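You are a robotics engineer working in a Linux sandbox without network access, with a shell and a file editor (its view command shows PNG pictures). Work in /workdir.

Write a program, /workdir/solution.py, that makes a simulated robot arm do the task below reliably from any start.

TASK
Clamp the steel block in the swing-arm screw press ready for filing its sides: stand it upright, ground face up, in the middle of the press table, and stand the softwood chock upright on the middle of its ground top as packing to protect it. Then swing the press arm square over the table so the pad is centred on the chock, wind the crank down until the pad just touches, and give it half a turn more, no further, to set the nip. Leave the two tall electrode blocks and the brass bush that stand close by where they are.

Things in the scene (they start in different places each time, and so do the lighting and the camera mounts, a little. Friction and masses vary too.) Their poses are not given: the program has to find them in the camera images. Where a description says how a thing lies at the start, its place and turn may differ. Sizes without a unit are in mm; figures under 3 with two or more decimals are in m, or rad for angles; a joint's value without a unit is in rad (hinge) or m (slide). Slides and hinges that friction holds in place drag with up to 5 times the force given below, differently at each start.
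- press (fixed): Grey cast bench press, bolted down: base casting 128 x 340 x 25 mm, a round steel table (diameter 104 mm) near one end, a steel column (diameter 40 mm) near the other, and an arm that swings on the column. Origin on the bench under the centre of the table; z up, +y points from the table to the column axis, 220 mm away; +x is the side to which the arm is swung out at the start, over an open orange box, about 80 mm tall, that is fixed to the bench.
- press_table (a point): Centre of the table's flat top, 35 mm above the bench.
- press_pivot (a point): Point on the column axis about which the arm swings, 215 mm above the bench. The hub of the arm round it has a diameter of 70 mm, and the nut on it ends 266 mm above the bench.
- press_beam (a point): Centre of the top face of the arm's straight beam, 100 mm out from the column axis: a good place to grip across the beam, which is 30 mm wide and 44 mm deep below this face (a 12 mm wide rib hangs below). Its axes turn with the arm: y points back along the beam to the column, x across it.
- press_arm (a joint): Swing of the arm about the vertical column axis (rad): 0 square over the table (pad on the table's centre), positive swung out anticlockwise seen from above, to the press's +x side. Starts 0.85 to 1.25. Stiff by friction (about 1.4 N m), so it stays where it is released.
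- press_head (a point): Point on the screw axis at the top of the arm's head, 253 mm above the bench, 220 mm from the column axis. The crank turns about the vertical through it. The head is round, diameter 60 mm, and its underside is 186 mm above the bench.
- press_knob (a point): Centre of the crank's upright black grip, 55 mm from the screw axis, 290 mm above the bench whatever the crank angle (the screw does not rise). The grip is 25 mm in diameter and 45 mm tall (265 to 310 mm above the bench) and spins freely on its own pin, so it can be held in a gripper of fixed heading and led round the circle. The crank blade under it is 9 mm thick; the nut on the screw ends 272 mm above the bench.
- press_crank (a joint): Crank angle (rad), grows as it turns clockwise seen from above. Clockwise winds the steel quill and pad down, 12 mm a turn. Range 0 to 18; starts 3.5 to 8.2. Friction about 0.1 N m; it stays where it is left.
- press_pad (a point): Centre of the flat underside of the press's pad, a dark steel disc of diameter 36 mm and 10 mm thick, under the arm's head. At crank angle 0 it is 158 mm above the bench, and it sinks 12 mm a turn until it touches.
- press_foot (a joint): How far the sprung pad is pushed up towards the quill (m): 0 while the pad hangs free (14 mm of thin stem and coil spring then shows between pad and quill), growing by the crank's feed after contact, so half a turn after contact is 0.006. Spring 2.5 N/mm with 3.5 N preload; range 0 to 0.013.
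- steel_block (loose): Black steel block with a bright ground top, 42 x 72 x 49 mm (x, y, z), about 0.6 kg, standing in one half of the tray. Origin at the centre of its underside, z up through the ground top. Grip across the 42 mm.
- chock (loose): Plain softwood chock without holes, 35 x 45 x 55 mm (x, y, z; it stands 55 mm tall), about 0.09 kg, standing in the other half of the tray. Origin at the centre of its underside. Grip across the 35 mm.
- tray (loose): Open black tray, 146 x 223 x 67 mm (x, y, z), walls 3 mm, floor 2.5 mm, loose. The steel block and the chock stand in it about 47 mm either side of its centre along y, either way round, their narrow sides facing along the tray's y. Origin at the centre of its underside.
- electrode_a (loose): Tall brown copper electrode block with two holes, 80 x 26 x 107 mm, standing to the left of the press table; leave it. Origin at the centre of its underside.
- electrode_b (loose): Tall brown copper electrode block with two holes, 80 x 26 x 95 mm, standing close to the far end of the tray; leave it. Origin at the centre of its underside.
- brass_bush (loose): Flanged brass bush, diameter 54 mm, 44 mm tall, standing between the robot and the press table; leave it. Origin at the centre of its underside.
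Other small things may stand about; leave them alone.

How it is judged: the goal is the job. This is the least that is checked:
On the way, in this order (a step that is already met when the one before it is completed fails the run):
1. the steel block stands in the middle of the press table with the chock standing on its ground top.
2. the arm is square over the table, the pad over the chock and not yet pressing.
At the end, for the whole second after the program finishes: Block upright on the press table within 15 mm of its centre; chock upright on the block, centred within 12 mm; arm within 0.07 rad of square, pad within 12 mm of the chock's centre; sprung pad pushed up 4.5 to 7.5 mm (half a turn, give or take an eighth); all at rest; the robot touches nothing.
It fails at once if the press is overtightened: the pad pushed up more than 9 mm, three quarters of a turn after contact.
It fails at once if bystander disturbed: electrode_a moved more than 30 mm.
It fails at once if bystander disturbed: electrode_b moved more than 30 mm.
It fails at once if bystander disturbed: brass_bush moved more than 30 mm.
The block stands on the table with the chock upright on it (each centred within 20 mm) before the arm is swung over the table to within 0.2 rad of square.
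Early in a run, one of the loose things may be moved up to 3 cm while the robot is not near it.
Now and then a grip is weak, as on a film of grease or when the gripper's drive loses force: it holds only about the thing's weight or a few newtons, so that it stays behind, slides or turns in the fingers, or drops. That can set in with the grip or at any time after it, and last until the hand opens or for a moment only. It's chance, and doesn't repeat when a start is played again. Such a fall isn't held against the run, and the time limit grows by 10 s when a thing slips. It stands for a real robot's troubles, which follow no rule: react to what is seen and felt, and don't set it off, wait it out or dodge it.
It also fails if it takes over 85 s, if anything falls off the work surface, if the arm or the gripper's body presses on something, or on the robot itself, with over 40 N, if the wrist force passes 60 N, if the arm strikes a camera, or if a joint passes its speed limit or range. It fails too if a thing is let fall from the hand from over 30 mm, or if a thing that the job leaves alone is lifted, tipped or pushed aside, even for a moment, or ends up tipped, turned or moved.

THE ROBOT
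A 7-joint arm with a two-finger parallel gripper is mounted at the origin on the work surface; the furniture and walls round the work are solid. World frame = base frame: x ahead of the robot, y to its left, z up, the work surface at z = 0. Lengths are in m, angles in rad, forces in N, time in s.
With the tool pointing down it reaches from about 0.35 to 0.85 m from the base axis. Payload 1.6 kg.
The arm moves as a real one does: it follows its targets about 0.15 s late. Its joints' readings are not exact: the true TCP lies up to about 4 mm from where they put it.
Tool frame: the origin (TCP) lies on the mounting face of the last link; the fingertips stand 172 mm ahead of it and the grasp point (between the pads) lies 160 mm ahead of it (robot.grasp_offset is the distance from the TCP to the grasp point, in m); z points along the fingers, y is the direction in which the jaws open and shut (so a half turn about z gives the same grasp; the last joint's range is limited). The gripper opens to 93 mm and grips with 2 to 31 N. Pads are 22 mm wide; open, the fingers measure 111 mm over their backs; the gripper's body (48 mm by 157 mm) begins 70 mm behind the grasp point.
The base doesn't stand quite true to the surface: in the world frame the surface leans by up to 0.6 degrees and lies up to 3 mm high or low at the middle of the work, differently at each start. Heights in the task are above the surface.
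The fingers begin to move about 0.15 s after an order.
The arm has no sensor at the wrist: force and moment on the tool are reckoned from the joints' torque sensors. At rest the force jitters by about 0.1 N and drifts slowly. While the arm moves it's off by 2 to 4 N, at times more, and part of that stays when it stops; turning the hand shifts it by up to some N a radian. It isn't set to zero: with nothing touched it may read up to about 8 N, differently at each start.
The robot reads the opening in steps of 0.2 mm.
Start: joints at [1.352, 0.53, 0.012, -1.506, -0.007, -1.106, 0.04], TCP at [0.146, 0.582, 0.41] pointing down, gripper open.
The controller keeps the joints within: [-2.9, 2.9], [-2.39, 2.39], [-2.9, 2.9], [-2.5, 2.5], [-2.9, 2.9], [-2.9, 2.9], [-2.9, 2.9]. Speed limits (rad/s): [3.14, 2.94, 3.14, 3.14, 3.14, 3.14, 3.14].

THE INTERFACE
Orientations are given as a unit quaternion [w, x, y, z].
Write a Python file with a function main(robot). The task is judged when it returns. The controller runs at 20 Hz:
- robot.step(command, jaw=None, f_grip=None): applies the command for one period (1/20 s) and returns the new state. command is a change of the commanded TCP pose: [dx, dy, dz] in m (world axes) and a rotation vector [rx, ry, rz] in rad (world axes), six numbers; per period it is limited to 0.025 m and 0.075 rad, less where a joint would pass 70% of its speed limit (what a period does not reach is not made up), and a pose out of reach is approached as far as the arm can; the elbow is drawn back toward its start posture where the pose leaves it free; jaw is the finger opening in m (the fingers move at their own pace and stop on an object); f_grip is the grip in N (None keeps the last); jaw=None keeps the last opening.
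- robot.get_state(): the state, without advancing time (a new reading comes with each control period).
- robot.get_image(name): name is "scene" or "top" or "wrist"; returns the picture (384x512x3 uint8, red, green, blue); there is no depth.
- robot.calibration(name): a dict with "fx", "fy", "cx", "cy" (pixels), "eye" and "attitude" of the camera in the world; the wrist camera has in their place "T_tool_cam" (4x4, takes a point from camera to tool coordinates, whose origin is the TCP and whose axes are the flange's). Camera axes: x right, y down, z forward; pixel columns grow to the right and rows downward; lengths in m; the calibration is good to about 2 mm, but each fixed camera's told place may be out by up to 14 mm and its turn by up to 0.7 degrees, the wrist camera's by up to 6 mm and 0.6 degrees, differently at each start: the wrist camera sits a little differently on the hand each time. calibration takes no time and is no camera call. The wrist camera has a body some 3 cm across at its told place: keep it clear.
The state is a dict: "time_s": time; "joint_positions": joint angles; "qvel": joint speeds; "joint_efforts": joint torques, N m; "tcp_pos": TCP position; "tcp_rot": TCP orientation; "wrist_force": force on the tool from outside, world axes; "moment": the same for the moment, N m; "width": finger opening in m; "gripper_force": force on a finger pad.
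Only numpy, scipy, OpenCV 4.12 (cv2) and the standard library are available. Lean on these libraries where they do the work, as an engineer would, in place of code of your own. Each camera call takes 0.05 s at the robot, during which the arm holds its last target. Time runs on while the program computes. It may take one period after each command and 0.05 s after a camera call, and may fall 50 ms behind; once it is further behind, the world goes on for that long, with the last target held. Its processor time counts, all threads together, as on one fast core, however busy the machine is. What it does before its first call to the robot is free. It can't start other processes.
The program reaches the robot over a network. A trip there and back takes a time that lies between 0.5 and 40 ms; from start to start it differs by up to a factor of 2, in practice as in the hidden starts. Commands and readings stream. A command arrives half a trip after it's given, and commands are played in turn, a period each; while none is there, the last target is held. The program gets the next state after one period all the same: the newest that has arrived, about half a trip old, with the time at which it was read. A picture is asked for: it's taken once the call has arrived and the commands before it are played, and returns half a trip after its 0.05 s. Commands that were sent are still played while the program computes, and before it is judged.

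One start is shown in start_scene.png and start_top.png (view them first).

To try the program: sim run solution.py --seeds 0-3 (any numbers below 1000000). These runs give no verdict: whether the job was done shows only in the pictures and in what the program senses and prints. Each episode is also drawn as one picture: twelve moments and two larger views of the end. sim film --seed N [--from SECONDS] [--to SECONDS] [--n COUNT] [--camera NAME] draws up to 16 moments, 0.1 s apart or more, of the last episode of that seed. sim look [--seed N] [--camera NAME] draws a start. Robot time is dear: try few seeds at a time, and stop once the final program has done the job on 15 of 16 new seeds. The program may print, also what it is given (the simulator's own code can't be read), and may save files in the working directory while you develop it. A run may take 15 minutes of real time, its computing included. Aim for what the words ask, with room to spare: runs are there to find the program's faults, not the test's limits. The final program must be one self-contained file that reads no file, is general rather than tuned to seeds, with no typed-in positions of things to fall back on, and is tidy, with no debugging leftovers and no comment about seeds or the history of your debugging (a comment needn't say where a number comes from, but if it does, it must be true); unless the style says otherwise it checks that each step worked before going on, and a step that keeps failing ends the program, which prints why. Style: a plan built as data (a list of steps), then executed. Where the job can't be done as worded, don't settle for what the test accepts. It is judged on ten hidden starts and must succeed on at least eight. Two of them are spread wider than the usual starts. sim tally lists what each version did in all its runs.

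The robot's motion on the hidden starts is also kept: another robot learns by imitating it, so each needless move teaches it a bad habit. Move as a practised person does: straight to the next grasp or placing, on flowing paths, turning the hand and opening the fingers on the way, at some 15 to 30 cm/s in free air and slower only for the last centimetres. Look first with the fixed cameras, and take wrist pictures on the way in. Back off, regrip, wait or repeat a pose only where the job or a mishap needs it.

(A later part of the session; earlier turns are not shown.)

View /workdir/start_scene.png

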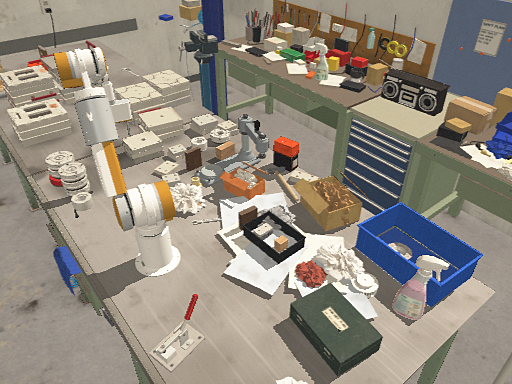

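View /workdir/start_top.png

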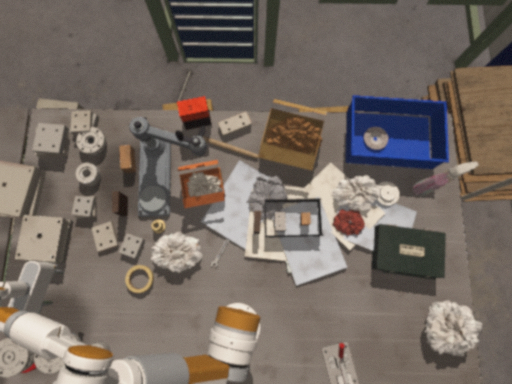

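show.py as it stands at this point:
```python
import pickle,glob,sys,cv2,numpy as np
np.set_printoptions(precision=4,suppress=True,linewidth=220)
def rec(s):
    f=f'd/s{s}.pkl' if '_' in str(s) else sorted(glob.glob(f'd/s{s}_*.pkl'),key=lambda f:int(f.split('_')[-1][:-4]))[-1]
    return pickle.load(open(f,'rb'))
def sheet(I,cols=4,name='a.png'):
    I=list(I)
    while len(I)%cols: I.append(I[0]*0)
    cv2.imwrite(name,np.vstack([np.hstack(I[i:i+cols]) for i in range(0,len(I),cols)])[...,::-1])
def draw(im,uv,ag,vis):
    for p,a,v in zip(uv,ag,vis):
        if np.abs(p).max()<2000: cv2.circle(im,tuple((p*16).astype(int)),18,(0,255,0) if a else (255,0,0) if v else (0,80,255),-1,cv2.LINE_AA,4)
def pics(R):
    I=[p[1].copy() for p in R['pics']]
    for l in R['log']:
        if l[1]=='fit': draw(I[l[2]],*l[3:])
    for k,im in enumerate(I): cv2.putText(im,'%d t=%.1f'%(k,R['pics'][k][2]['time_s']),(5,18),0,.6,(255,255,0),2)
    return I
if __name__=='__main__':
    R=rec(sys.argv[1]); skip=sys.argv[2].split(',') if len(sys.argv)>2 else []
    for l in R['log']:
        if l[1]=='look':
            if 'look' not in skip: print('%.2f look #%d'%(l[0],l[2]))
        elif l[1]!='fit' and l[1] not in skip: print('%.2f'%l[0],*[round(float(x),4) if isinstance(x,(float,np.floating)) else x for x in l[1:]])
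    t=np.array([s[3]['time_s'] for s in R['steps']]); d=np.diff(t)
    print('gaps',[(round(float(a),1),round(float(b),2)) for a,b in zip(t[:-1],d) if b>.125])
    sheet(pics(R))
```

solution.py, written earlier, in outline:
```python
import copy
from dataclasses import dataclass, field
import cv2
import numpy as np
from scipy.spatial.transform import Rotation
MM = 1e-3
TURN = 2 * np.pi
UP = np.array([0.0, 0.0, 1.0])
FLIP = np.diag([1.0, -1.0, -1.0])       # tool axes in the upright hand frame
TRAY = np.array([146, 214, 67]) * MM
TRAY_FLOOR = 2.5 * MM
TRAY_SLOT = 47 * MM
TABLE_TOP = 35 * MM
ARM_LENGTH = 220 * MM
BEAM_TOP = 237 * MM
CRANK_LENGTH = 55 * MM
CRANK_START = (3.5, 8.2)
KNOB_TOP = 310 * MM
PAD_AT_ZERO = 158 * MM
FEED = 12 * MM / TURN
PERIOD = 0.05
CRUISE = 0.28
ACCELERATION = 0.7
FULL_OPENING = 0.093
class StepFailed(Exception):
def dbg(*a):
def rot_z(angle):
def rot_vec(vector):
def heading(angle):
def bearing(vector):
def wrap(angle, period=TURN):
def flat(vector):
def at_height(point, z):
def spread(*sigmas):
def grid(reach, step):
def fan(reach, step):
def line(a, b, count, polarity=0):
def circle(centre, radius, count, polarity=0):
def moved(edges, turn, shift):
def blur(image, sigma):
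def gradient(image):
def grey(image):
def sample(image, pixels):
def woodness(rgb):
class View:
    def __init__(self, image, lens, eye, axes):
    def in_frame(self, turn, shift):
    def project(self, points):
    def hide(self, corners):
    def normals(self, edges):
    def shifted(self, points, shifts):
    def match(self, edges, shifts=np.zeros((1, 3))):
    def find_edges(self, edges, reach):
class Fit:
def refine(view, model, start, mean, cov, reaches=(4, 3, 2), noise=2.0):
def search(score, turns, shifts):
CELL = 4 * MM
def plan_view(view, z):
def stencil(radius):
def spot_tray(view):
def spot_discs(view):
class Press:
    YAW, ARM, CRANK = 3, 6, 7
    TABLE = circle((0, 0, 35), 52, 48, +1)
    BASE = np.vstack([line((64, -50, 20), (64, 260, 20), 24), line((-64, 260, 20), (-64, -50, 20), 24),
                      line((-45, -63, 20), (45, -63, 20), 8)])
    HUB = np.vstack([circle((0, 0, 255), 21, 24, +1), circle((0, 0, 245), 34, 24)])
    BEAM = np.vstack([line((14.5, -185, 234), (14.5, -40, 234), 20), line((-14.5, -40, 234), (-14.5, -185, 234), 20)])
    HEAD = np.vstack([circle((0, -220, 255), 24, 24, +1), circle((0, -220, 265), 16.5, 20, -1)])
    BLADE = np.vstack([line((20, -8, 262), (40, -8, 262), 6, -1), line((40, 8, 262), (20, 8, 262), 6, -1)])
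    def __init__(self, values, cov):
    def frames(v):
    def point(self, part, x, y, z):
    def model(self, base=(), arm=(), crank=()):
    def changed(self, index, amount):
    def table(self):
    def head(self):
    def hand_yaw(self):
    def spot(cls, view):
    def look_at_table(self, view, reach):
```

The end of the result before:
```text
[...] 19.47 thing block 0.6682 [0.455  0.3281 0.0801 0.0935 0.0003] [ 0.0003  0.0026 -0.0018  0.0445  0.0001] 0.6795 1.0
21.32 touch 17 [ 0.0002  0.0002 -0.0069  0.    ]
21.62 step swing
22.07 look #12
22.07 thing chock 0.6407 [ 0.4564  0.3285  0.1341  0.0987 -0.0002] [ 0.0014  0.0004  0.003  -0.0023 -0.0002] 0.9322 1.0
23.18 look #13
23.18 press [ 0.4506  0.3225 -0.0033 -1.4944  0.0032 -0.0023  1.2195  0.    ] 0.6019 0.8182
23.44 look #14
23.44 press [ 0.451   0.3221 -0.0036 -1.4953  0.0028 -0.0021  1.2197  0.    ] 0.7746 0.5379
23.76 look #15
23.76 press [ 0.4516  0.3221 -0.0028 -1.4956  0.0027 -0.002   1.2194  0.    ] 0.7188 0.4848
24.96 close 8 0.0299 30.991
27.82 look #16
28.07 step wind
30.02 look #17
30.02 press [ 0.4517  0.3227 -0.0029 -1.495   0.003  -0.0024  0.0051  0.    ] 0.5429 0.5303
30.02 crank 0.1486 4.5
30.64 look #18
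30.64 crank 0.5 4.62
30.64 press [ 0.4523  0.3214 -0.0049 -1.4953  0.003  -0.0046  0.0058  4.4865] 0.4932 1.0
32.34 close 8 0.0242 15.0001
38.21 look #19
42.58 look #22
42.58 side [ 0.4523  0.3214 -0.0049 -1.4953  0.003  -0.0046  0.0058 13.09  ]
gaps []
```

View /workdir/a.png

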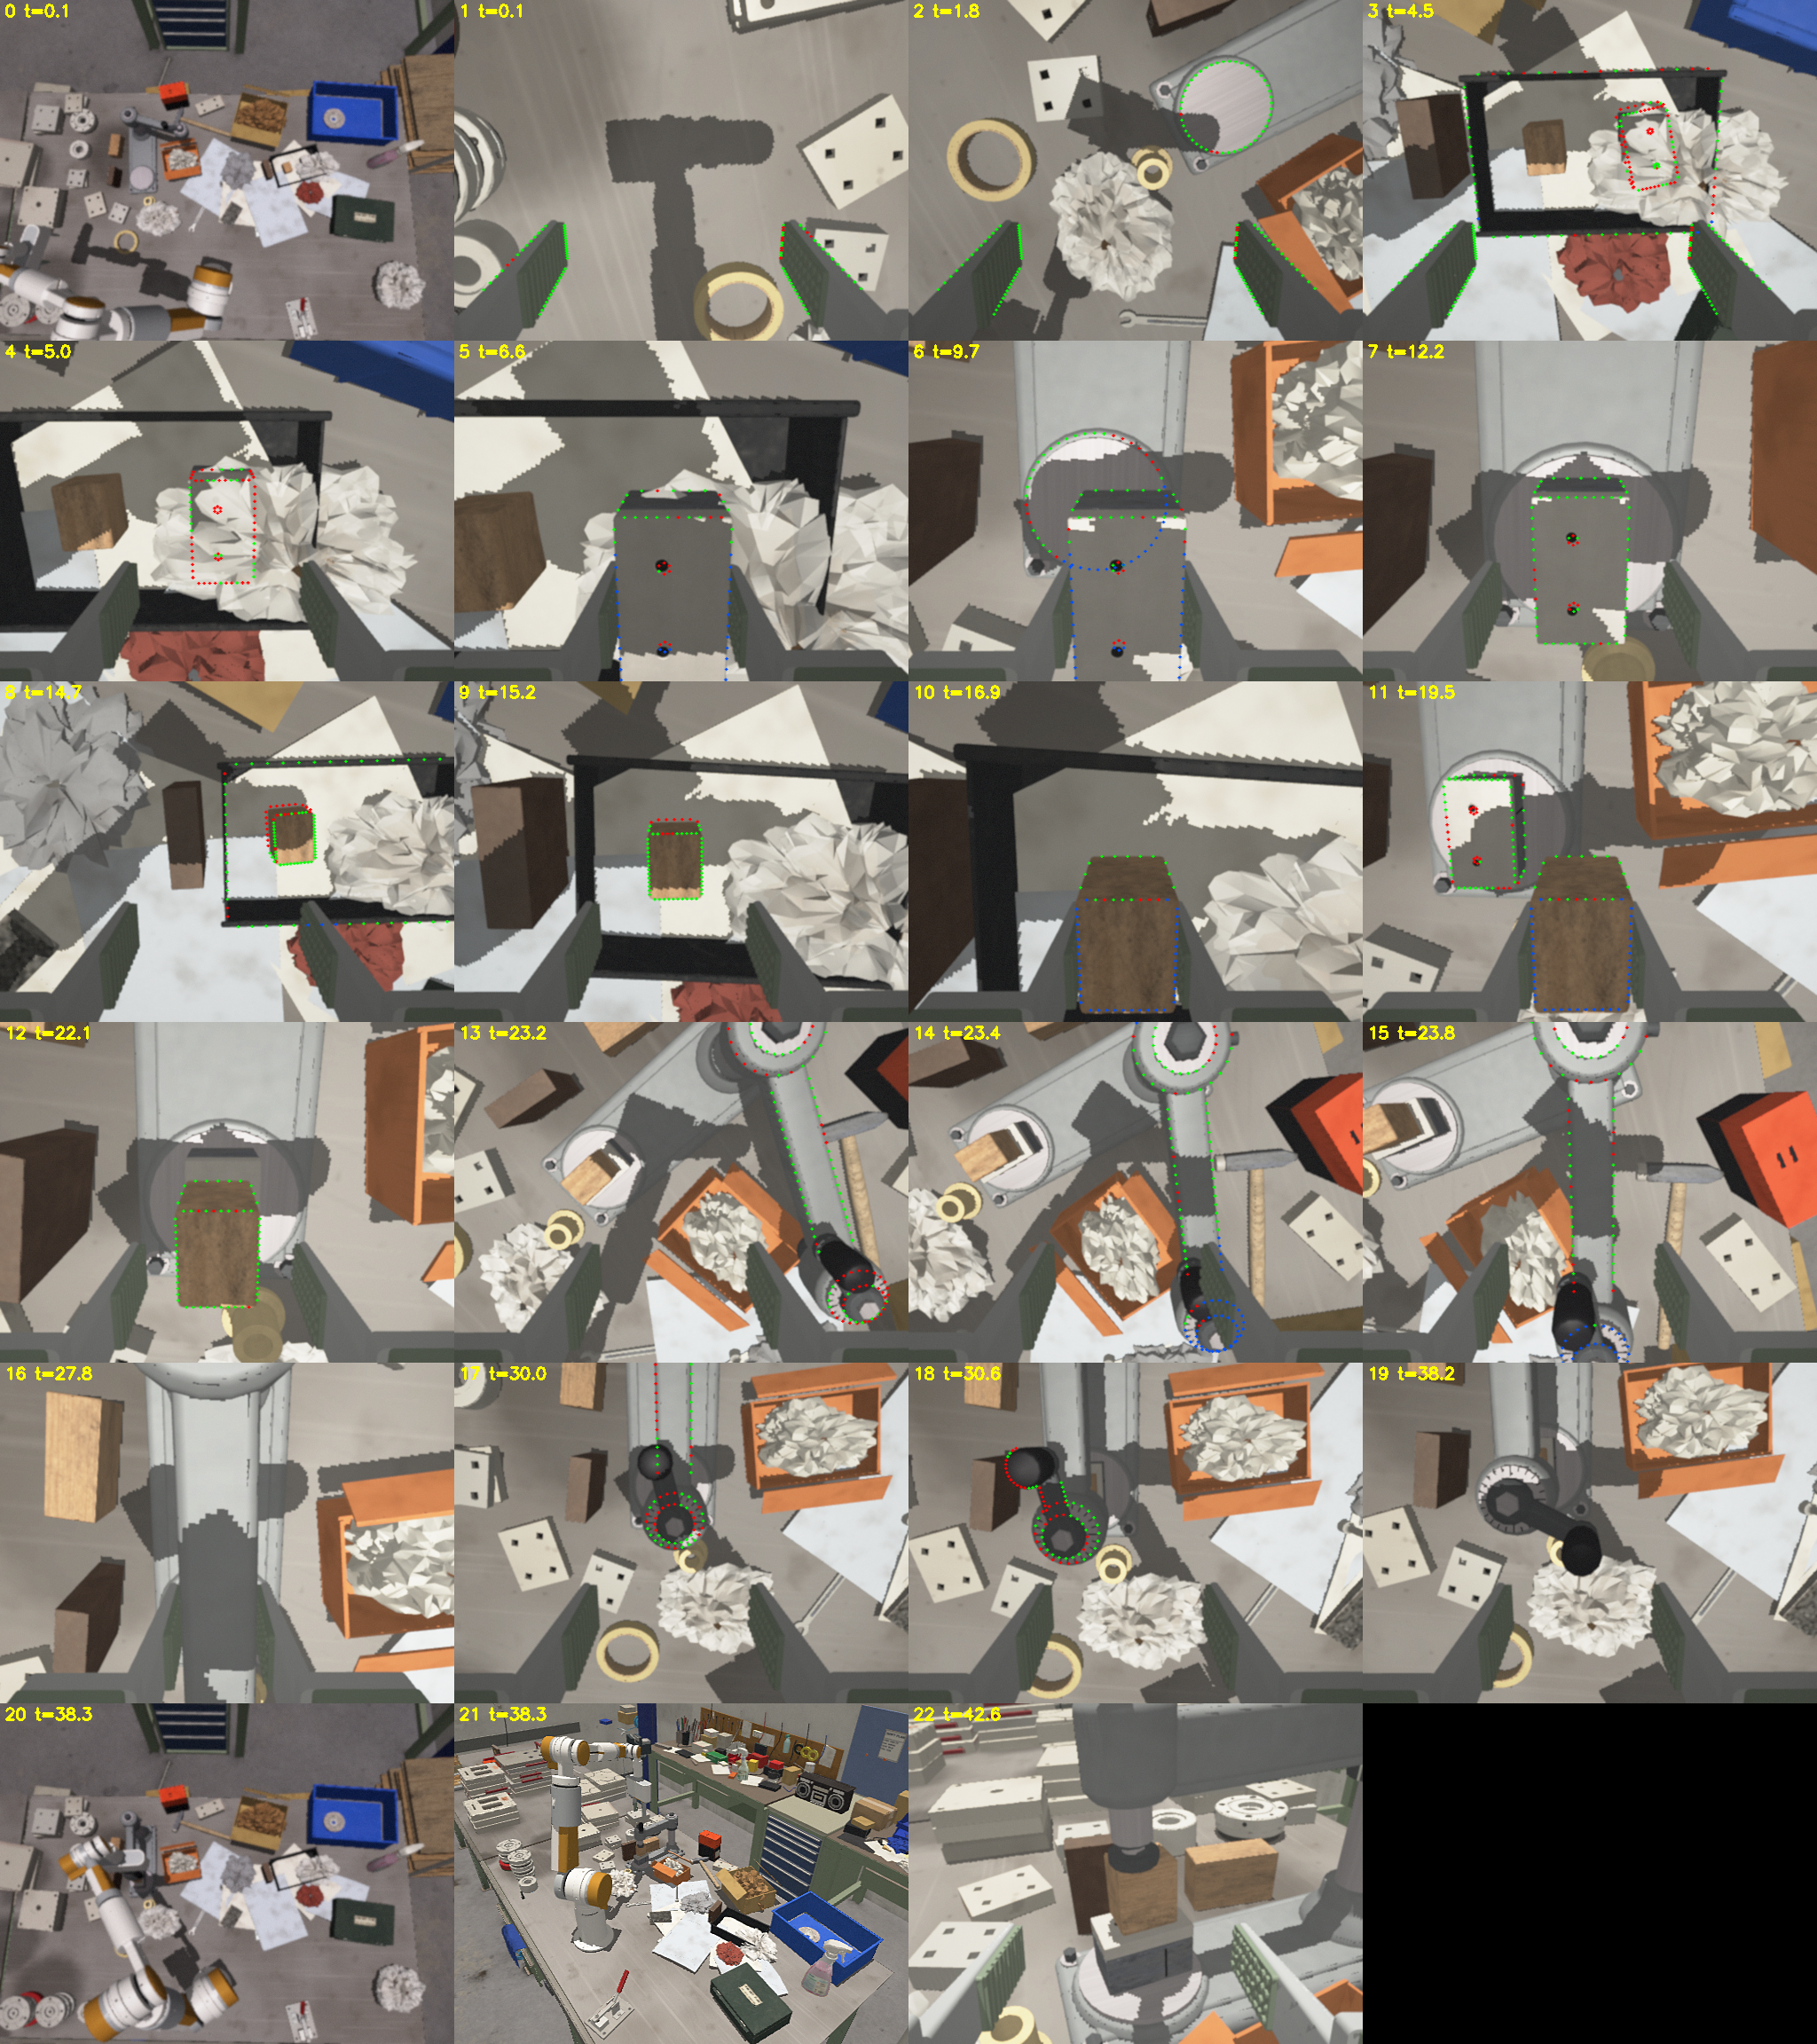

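```bash
cd /workdir; cat > nip.py <<'E'
from show import *
import solution as S
def view(R,l,local=False):
    return S.View(R['pics'][l[2]][1],R['cal']['wrist'],*(l[5:7] if local else l[3:5]))
def nip(seed):
    R=rec(seed); l=[l for l in R['log'] if l[1]=='look'][-1]; pv=[l for l in R['log'] if l[1]=='side'][0][2]
    v=view(R,l); p=S.Press(pv,None); f=6
    h=p.point('crank',0,0,0.15); c=v.project(h).astype(int); o=c-[50,60]
    im=cv2.resize(R['pics'][l[2]][1][o[1]:o[1]+110,o[0]:o[0]+100],None,fx=f,fy=f,interpolation=cv2.INTER_CUBIC)
    im=(255*(im/255.)**.7).astype(np.uint8)
    for r,z,col in[(18,139,(0,255,0)),(18,149,(0,255,0)),(13,157,(255,0,0))]:
        for q in v.project(S.moved(S.circle((0,0,z),r,28),*p.frames(pv)[2])[:,:3]): cv2.circle(im,tuple(((q-o+.5)*f).astype(int)),2,col,-1)
    return im
if __name__=='__main__': sheet([nip(s) for s in sys.argv[1:]],3)
E
python3 nip.py 1 2 3; python3 - <<'E'
from show import *
for s in range(1,5):
    R=rec(s); print(s)
    L=[l for l in R['log'] if l[1]=='swing']; print(np.array([np.r_[l[3],l[4],l[5]] for l in L[4::8]]))
    L=[l for l in R['log'] if l[1]=='wind']
    if L: print(np.array([np.r_[l[2],l[3],l[4]] for l in L[4::9]]))
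    for l in R['log']:
        if l[1] in('touch','crank','close'): print(*l)
E
```

View /workdir/a.png

```text
1
[[-0.4334  0.3199  1.1229  0.0301  0.2804]
 [-1.4214 -7.219  -2.3523  0.0301  1.131 ]
 [-2.5372 -5.4582 -1.4371  0.0301  1.3   ]
 [-3.7512 -4.9035  0.0538  0.0301  1.3463]
 [-3.7273 -4.9865 -0.4553  0.0301  1.1954]
 [-6.7292 -4.7472  3.0429  0.0302  1.0654]
 [-7.3211 -4.3544  7.969   0.0302  0.9192]]
[[  0.4114   3.2458  -0.6322   1.6846   0.0242]
 [  1.3933  14.9627   4.5254 -13.5158   0.0242]
 [  2.3751   8.3282  -5.8731  -6.1012   0.0242]
 [  3.3569  -2.409   -0.3102   0.0147   0.0242]
 [  4.3387   3.5601   8.7534  -3.2928   0.0242]
 [  5.3205  17.5782   0.0108  -8.9588   0.0242]
 [  6.3024   4.754   -2.8231  -1.974    0.0242]
 [  7.2842   6.3196  -1.6141  -3.8095   0.0242]
 [  8.266   16.2368  -6.0774 -12.4012   0.0242]
 [  9.2478   1.9644  -8.6758  -1.3462   0.0242]
 [ 10.2296  -4.2227  -0.3536   3.3703   0.0242]
 [ 11.2114  13.5596  11.1819  -8.4979   0.0242]
 [ 12.1933  22.1351  10.1213 -13.0296   0.0242]
 [ 12.9549   1.1108  -1.4515  -5.1801   0.0004]]
5.5583 close 7 0.041769 30.988807305693626
10.2333 touch 14 [ 0.0003  0.0001 -0.0053 -0.    ]
14.525 close 7 0.034965 24.97624397277832
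19.0 touch 21 [ 0.0003  0.0001 -0.0086  0.0001]
22.6667 close 8 0.030051 31.022116541862488
27.7417 crank 0.0 2.6999999999999997
28.4083 crank 0.0 2.6999999999999997
29.5083 close 8 0.024192 14.999491457560907
2
[[-0.6629 -0.9214  0.3509  0.0299  0.3782]
 [-1.6936 -7.2683  1.2582  0.0301  1.1184]
 [-3.3971 -7.1084  0.8215  0.0301  1.1795]
 [-2.0706 -4.8441 -0.0864  0.0301  1.3098]
 [-3.9843 -3.604   3.4872  0.0301  1.3199]
 [-2.9901 -4.3443  7.9115  0.0301  1.3938]
 [-2.1918 -3.8113 10.4538  0.0301  1.2688]]
[[ 6.9146  2.6133 -0.8968  2.8667  0.0242]
 [ 7.8964  7.4597 -1.8281 -0.9322  0.0242]
 [ 8.8782 -1.0654 -4.4554  6.8186  0.0242]
 [ 9.86   -2.6228 -3.1315  7.4517  0.0242]
 [10.8419  1.7727  4.4024  6.0479  0.0242]
 [11.8237  6.3676 -2.1923  3.5835  0.0242]
 [12.7643  5.1554 -2.3205  2.4526  0.0242]
 [13.09    5.1476 -1.1564  4.0279  0.0242]]
6.0833 close 7 0.041958 30.959612801671028
11.35 touch 16 [ 0.0005  0.0001 -0.0059  0.0001]
16.45 close 7 0.034965 24.867875576019287
21.8667 touch 21 [ 0.0005 -0.     -0.0085  0.0001]
25.525 close 8 0.029862000000000003 31.00576400756836
30.6 crank 1.0 6.51
31.2667 crank 1.0 6.4799999999999995
32.3667 close 8 0.024192 14.999626728531439
3
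[[-0.2041 -1.3462 -0.1264  0.0299  0.476 ]
 [-1.1164 -5.5575 -1.274   0.0299  1.0908]
 [-0.6647 -4.067  -2.516   0.0301  1.2723]
 [-1.5803 -5.9188  1.3526  0.0301  1.2608]
 [-0.6847 -6.8438 -0.7337  0.0301  1.2044]
 [-0.9592 -6.0661 -0.5744  0.0301  1.1594]
 [-5.2186 -5.5768  3.7011  0.0299  0.9634]]
[[ 4.8963  0.3795  1.8854  3.4285  0.0242]
 [ 5.8781  3.0828  5.1681  1.6214  0.0242]
 [ 6.8599  4.2549  4.3117 -4.6813  0.0242]
 [ 7.8417  6.8472 -2.5211 -4.3145  0.0242]
 [ 8.8236 -4.2139 -0.2746  1.9238  0.0242]
 [ 9.8054 -1.3179 -0.4197  3.0051  0.0242]
 [10.7872  1.4967  3.8183  1.7485  0.0242]
 [11.769   3.0556  2.0817  3.01    0.0242]
 [12.7266  3.3059  6.6078 -1.8202  0.0242]
 [13.09    7.6101  4.3708 -3.6257  0.0242]]
6.1333 close 7 0.041769 31.001050025224686
11.45 touch 15 [ 0.0002  0.0002 -0.0061 -0.0001]
16.3917 close 7 0.034965 24.996891617774963
21.3167 touch 17 [ 0.0002  0.0002 -0.0069  0.    ]
24.9583 close 8 0.029862000000000003 30.991013646125793
30.025 crank 0.14864864864864866 4.5
30.6417 crank 0.5 4.619999999999999
32.3417 close 8 0.024192 15.000089770406023
4
[[-0.4425 -0.892   0.4795  0.0299  0.3451]
 [ 1.1386 -4.8745 -1.6203  0.0301  1.2278]
 [-0.2882 -4.4063 -1.4067  0.0301  1.3737]
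 [ 3.4441 -1.7967 -2.8195  0.0301  1.2219]
 [ 2.2313 -1.6615  3.6019  0.0301  1.3854]
 [ 0.9271 -0.126   2.4033  0.0301  1.2351]
 [-0.3408 -1.7623  6.5399  0.0301  1.0532]]
5.85 close 7 0.041958 30.959627889096737
11.1167 touch 17 [ 0.0003  0.0001 -0.0065  0.    ]
16.4167 close 7 0.034965 24.96380925178528
21.7333 touch 18 [ 0.0004  0.0001 -0.007   0.0001]
25.375 close 8 0.029862000000000003 30.98317265510559
30.4083 crank 0.0 2.6999999999999997
31.0167 crank 0.3783783783783784 4.83
32.3667 close 12 0.000378 0.0
```

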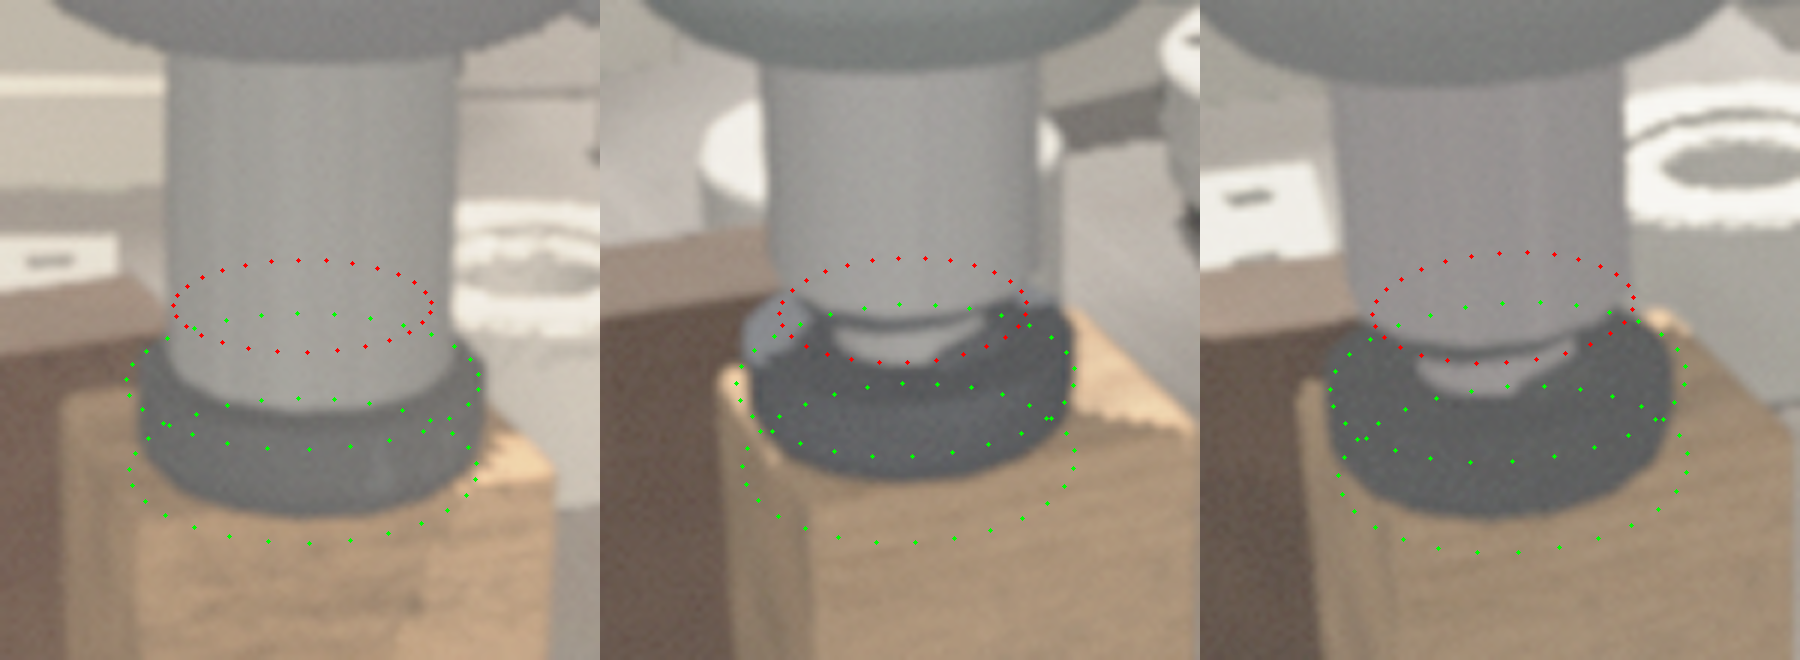

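```bash
cd /workdir; python3 - <<'E'
from nip import *
I=[]
for s in range(5):
    R=rec(s); L={l[2]:l for l in R['log'] if l[1]=='look'}
    pv=[l for l in R['log'] if l[1]=='press'][-1][2]; p=S.Press(pv,None)
    for k in (17,18,19):
        if k not in L: I.append(I[0]*0); continue
        v=view(R,L[k]); c=v.project(p.point('crank',0,0,.28)).astype(int)
        I.append(cv2.resize(cv2.getRectSubPix(R['pics'][k][1],(240,240),tuple(map(float,c))),None,fx=1.6,fy=1.6,interpolation=cv2.INTER_CUBIC))
sheet([I[3*s+k] for k in range(3) for s in range(5)],5)
# box shape residual fit
import solution as S
for s in range(1,5):
    R=rec(s); L={l[2]:l for l in R['log'] if l[1]=='look'}; k=None
    for l in R['log']:
        if l[1]=='look': k=l[2]
        if l[1]=='thing' and k in (4,7,9,12) and l[6]>.5:
            v=view(R,L[k]); th=S.Thing('',*( (72e-3,42e-3,49e-3,0,False) if l[2]=='block' else (45e-3,35e-3,55e-3,0,True)))
            e=th.edges(l[4],v.eye); hole=np.arange(len(e))>=len(e)-12 if l[2]=='block' else np.zeros(len(e),bool)
            def model(x):
                q=e.copy(); top=(q[:,2]==0)&~hole; q[top,0]*=1+x[5]/th.length; q[top,1]*=1+x[6]/th.width
                q[hole,0]+=x[7]*np.sign(q[hole,0])+x[8]; q[hole,1]+=x[9]
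                return S.moved(q,th.turn(x),x[:3])
            x0=np.r_[l[4],np.zeros(5)]
            pv=[m for m in R['log'] if m[1]=='press'][1][2]; tr=[m for m in R['log'] if m[1]=='tray'][0][3]
            x0[2]=(pv[2]+.035 if k in(7,12) else tr[2]+.0025)+th.height+(.049 if k==12 else 0)
            f=S.refine(v,model,x0,x0,S.spread(.01,.01,.0003,.1,.001,*[.003]*5))
            print(s,k,l[2],'dz %.1f'%((l[4][2]-x0[2])*1e3),(f.values[5:]*1e3).round(1),round(f.support,2))
E
```

View /workdir/a.png

```text
1 4 block dz -0.7 [-0.5  0.5  1.4 -0.2  1.1] 0.76
1 7 block dz -0.1 [ 1.  -0.3  1.9  0.2  0.8] 0.93
1 9 chock dz -4.1 [-1.  -1.1  0.   0.   0. ] 0.78
1 12 chock dz -2.3 [0.4 0.2 0.  0.  0. ] 0.8
2 4 block dz -0.9 [ 0.4 -0.7  1.   1.   0.6] 0.68
2 7 block dz 0.4 [ 0.8 -0.2  1.8 -0.4  0.5] 0.92
2 9 chock dz -7.7 [ 1.1 -1.6  0.   0.   0. ] 0.64
2 12 chock dz -1.1 [0.2 0.3 0.  0.  0. ] 0.86
3 7 block dz 0.3 [ 0.3 -0.   1.7 -0.4  0.8] 0.94
3 9 chock dz -4.2 [-1.3 -0.5  0.   0.   0. ] 0.78
3 12 chock dz -2.6 [-0.8 -0.4  0.   0.   0. ] 0.85
4 4 block dz 0.5 [0.  0.7 1.5 0.1 0.5] 0.8
4 7 block dz -3.2 [ 0.6 -0.7  1.8 -0.1  0.7] 0.89
4 9 chock dz -4.3 [-1.1 -0.7  0.   0.   0. ] 0.86
4 12 chock dz -3.6 [ 1.9 -0.5  0.   0.   0. ] 0.73
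```

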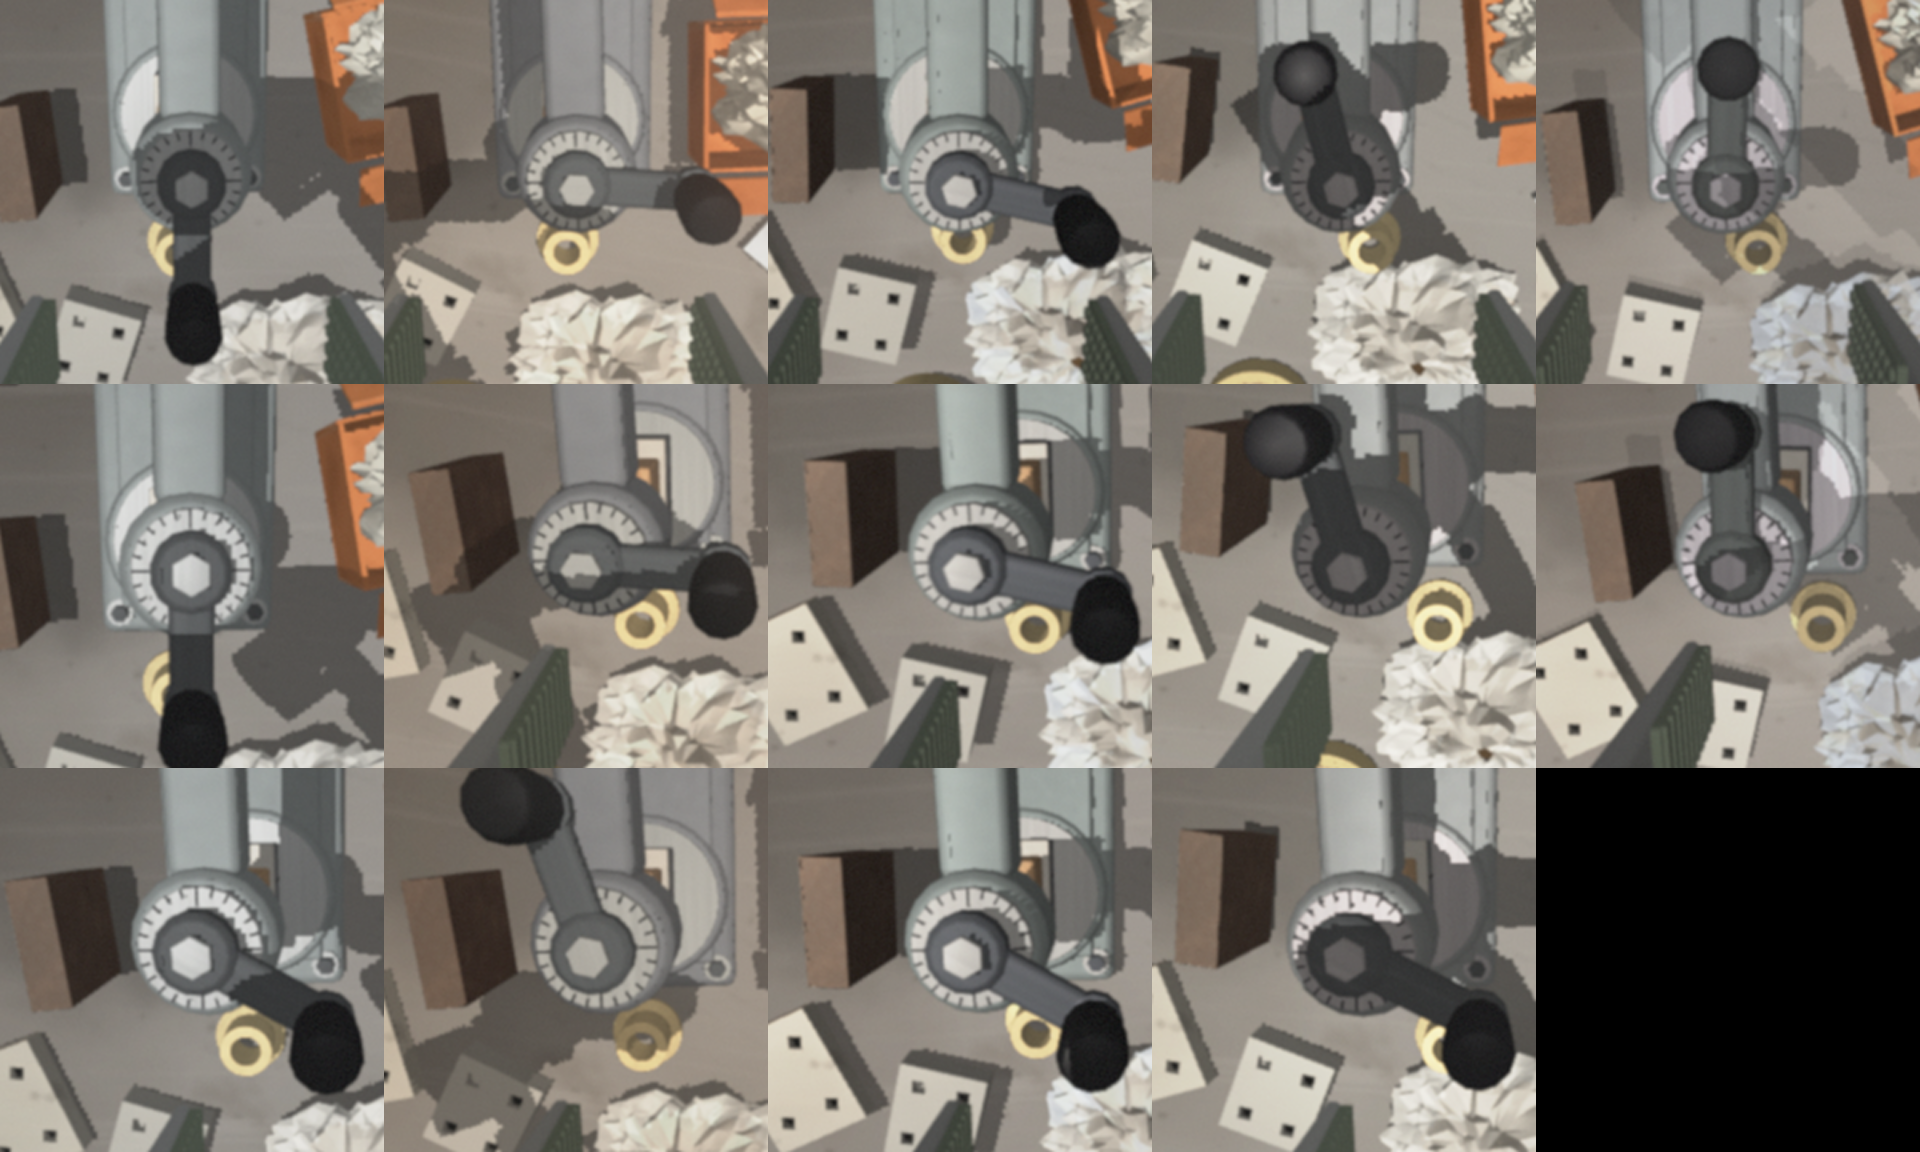

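```bash
cd /workdir; python3 - <<'E'
from nip import *
# shape tuning of head / crank from the recorded close views
names='dial_r dial_z boss_r boss_z head_r head_z blade_w k1r k1z k2r k2z k0r'.split()
s0=np.array([24,255,16,262,29.5,245,7.5,12.5,297,10.5,308,10.])
sig=np.array([1,2,1,2,1,4,1,.5,4,1.5,1,1.5])
truth={0:7.85,1:6.35,2:6.48,3:4.45,4:4.7}
for it in range(3):
  H=np.diag(1/sig**2); g=np.zeros(len(s0)); I=[]
  for s in range(5):
    R=rec(s); L={l[2]:l for l in R['log'] if l[1]=='look'}
    pv=[l for l in R['log'] if l[1]=='press' and abs(l[2][6])<.1][0][2]
    for k in (17,18,19):
        if k not in L or (s,k)==(1,19): continue
        v=view(R,L[k]); x0=pv.copy(); x0[7]=truth[s] if k<19 else 13.09
        def parts(h):
            return (np.vstack([S.circle((0,-220,h[1]),h[0],32,1),S.circle((0,-220,h[3]),h[2],24,-1),S.circle((0,-220,h[5]),h[4],32)]),
              np.vstack([S.line((20,-h[6],262),(42,-h[6],262),6,-1),S.line((42,h[6],262),(20,h[6],262),6,-1)]),
              np.vstack([S.circle((55,0,h[8]),h[7],32,-1),S.circle((55,0,h[10]),h[9],32,-1),S.circle((55,0,270),h[11],32,-1)]))
        F=S.Press.frames(x0); keep=cv2.convexHull(np.float32(v.project(S.moved(parts(s0)[2],*F[2])[:,:3])),returnPoints=False).ravel()
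        def model(x):
            a,b,c=parts(x[8:]*1e3); F=S.Press.frames(x[:8]); return np.vstack([S.moved(a,*F[1]),S.moved(b,*F[2]),S.moved(c[keep],*F[2])])
        x=np.r_[x0,s0*1e-3]
        S.dbg=lambda *a: last.append(a); last=[]
        f=S.refine(v,model,x,x,S.spread(.003,.003,.0015,.001,.001,.001,.001,.1,*(sig*1e-3)),(6,4,3,2))
        Hi=np.linalg.inv(f.cov[8:,8:]*1e6); H+=Hi-np.diag(1/sig**2); g+=Hi@(f.values[8:]*1e3-s0)
        im=R['pics'][k][1].copy(); a=last[-1]; draw(im,v.project(a[2][:,:3]),a[3],a[4]); c=v.project(S.Press(x0,None).point('crank',0,0,.28))
        I.append(cv2.resize(cv2.getRectSubPix(im,(240,240),tuple(map(float,c))),None,fx=1.6,fy=1.6,interpolation=cv2.INTER_CUBIC))
        if it==2: print(s,k,f.values[:8]-x0,f.support)
  s0=s0+np.linalg.solve(H,g); print(dict(zip(names,s0.round(1).tolist())))
sheet(I,5)
E
```

View /workdir/a.png

```text
{'dial_r': 23.5, 'dial_z': 254.6, 'boss_r': 16.2, 'boss_z': 262.4, 'head_r': 29.6, 'head_z': 242.3, 'blade_w': 9.1, 'k1r': 12.4, 'k1z': 298.2, 'k2r': 11.0, 'k2z': 307.8, 'k0r': 10.5}
{'dial_r': 23.5, 'dial_z': 254.6, 'boss_r': 16.2, 'boss_z': 262.5, 'head_r': 29.7, 'head_z': 241.5, 'blade_w': 9.2, 'k1r': 12.4, 'k1z': 299.0, 'k2r': 11.1, 'k2z': 307.4, 'k0r': 10.6}
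0 17 [-0.0001 -0.0012  0.0003  0.      0.     -0.      0.     -0.0015] 0.6985294117647058
0 18 [-0.0006 -0.0016 -0.0003  0.      0.0001 -0.      0.     -0.0015] 0.7720588235294118
0 19 [-0.0004 -0.0015  0.0001  0.      0.0001 -0.      0.     -0.0118] 0.75
1 17 [-0.0004 -0.0002  0.0005 -0.      0.      0.      0.      0.0147] 0.8529411764705882
1 18 [-0.0002 -0.0002  0.0001 -0.      0.      0.      0.      0.0114] 0.7720588235294118
2 17 [-0.0004  0.      0.0004 -0.      0.     -0.     -0.      0.0439] 0.8014705882352942
2 18 [ 0.0001 -0.0004 -0.0001 -0.      0.     -0.      0.      0.0438] 0.7720588235294118
2 19 [-0.0002  0.      0.0004 -0.      0.     -0.     -0.      0.0027] 0.8235294117647058
3 17 [-0.001  -0.0002 -0.0003 -0.      0.     -0.0001  0.      0.0169] 0.7727272727272727
3 18 [-0.0006 -0.0011 -0.0007 -0.      0.0001 -0.0001  0.      0.0201] 0.6544117647058824
3 19 [-0.0007 -0.0003 -0.0004  0.     -0.     -0.      0.     -0.026 ] 0.7794117647058824
4 17 [-0.0004  0.0011  0.0003 -0.     -0.      0.     -0.      0.0456] 0.7878787878787878
4 18 [-0.0002  0.0011  0.0003 -0.     -0.      0.     -0.      0.0446] 0.7867647058823529
{'dial_r': 23.5, 'dial_z': 254.6, 'boss_r': 16.2, 'boss_z': 262.6, 'head_r': 29.7, 'head_z': 241.3, 'blade_w': 9.3, 'k1r': 12.3, 'k1z': 300.0, 'k2r': 11.2, 'k2z': 307.2, 'k0r': 10.6}
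```

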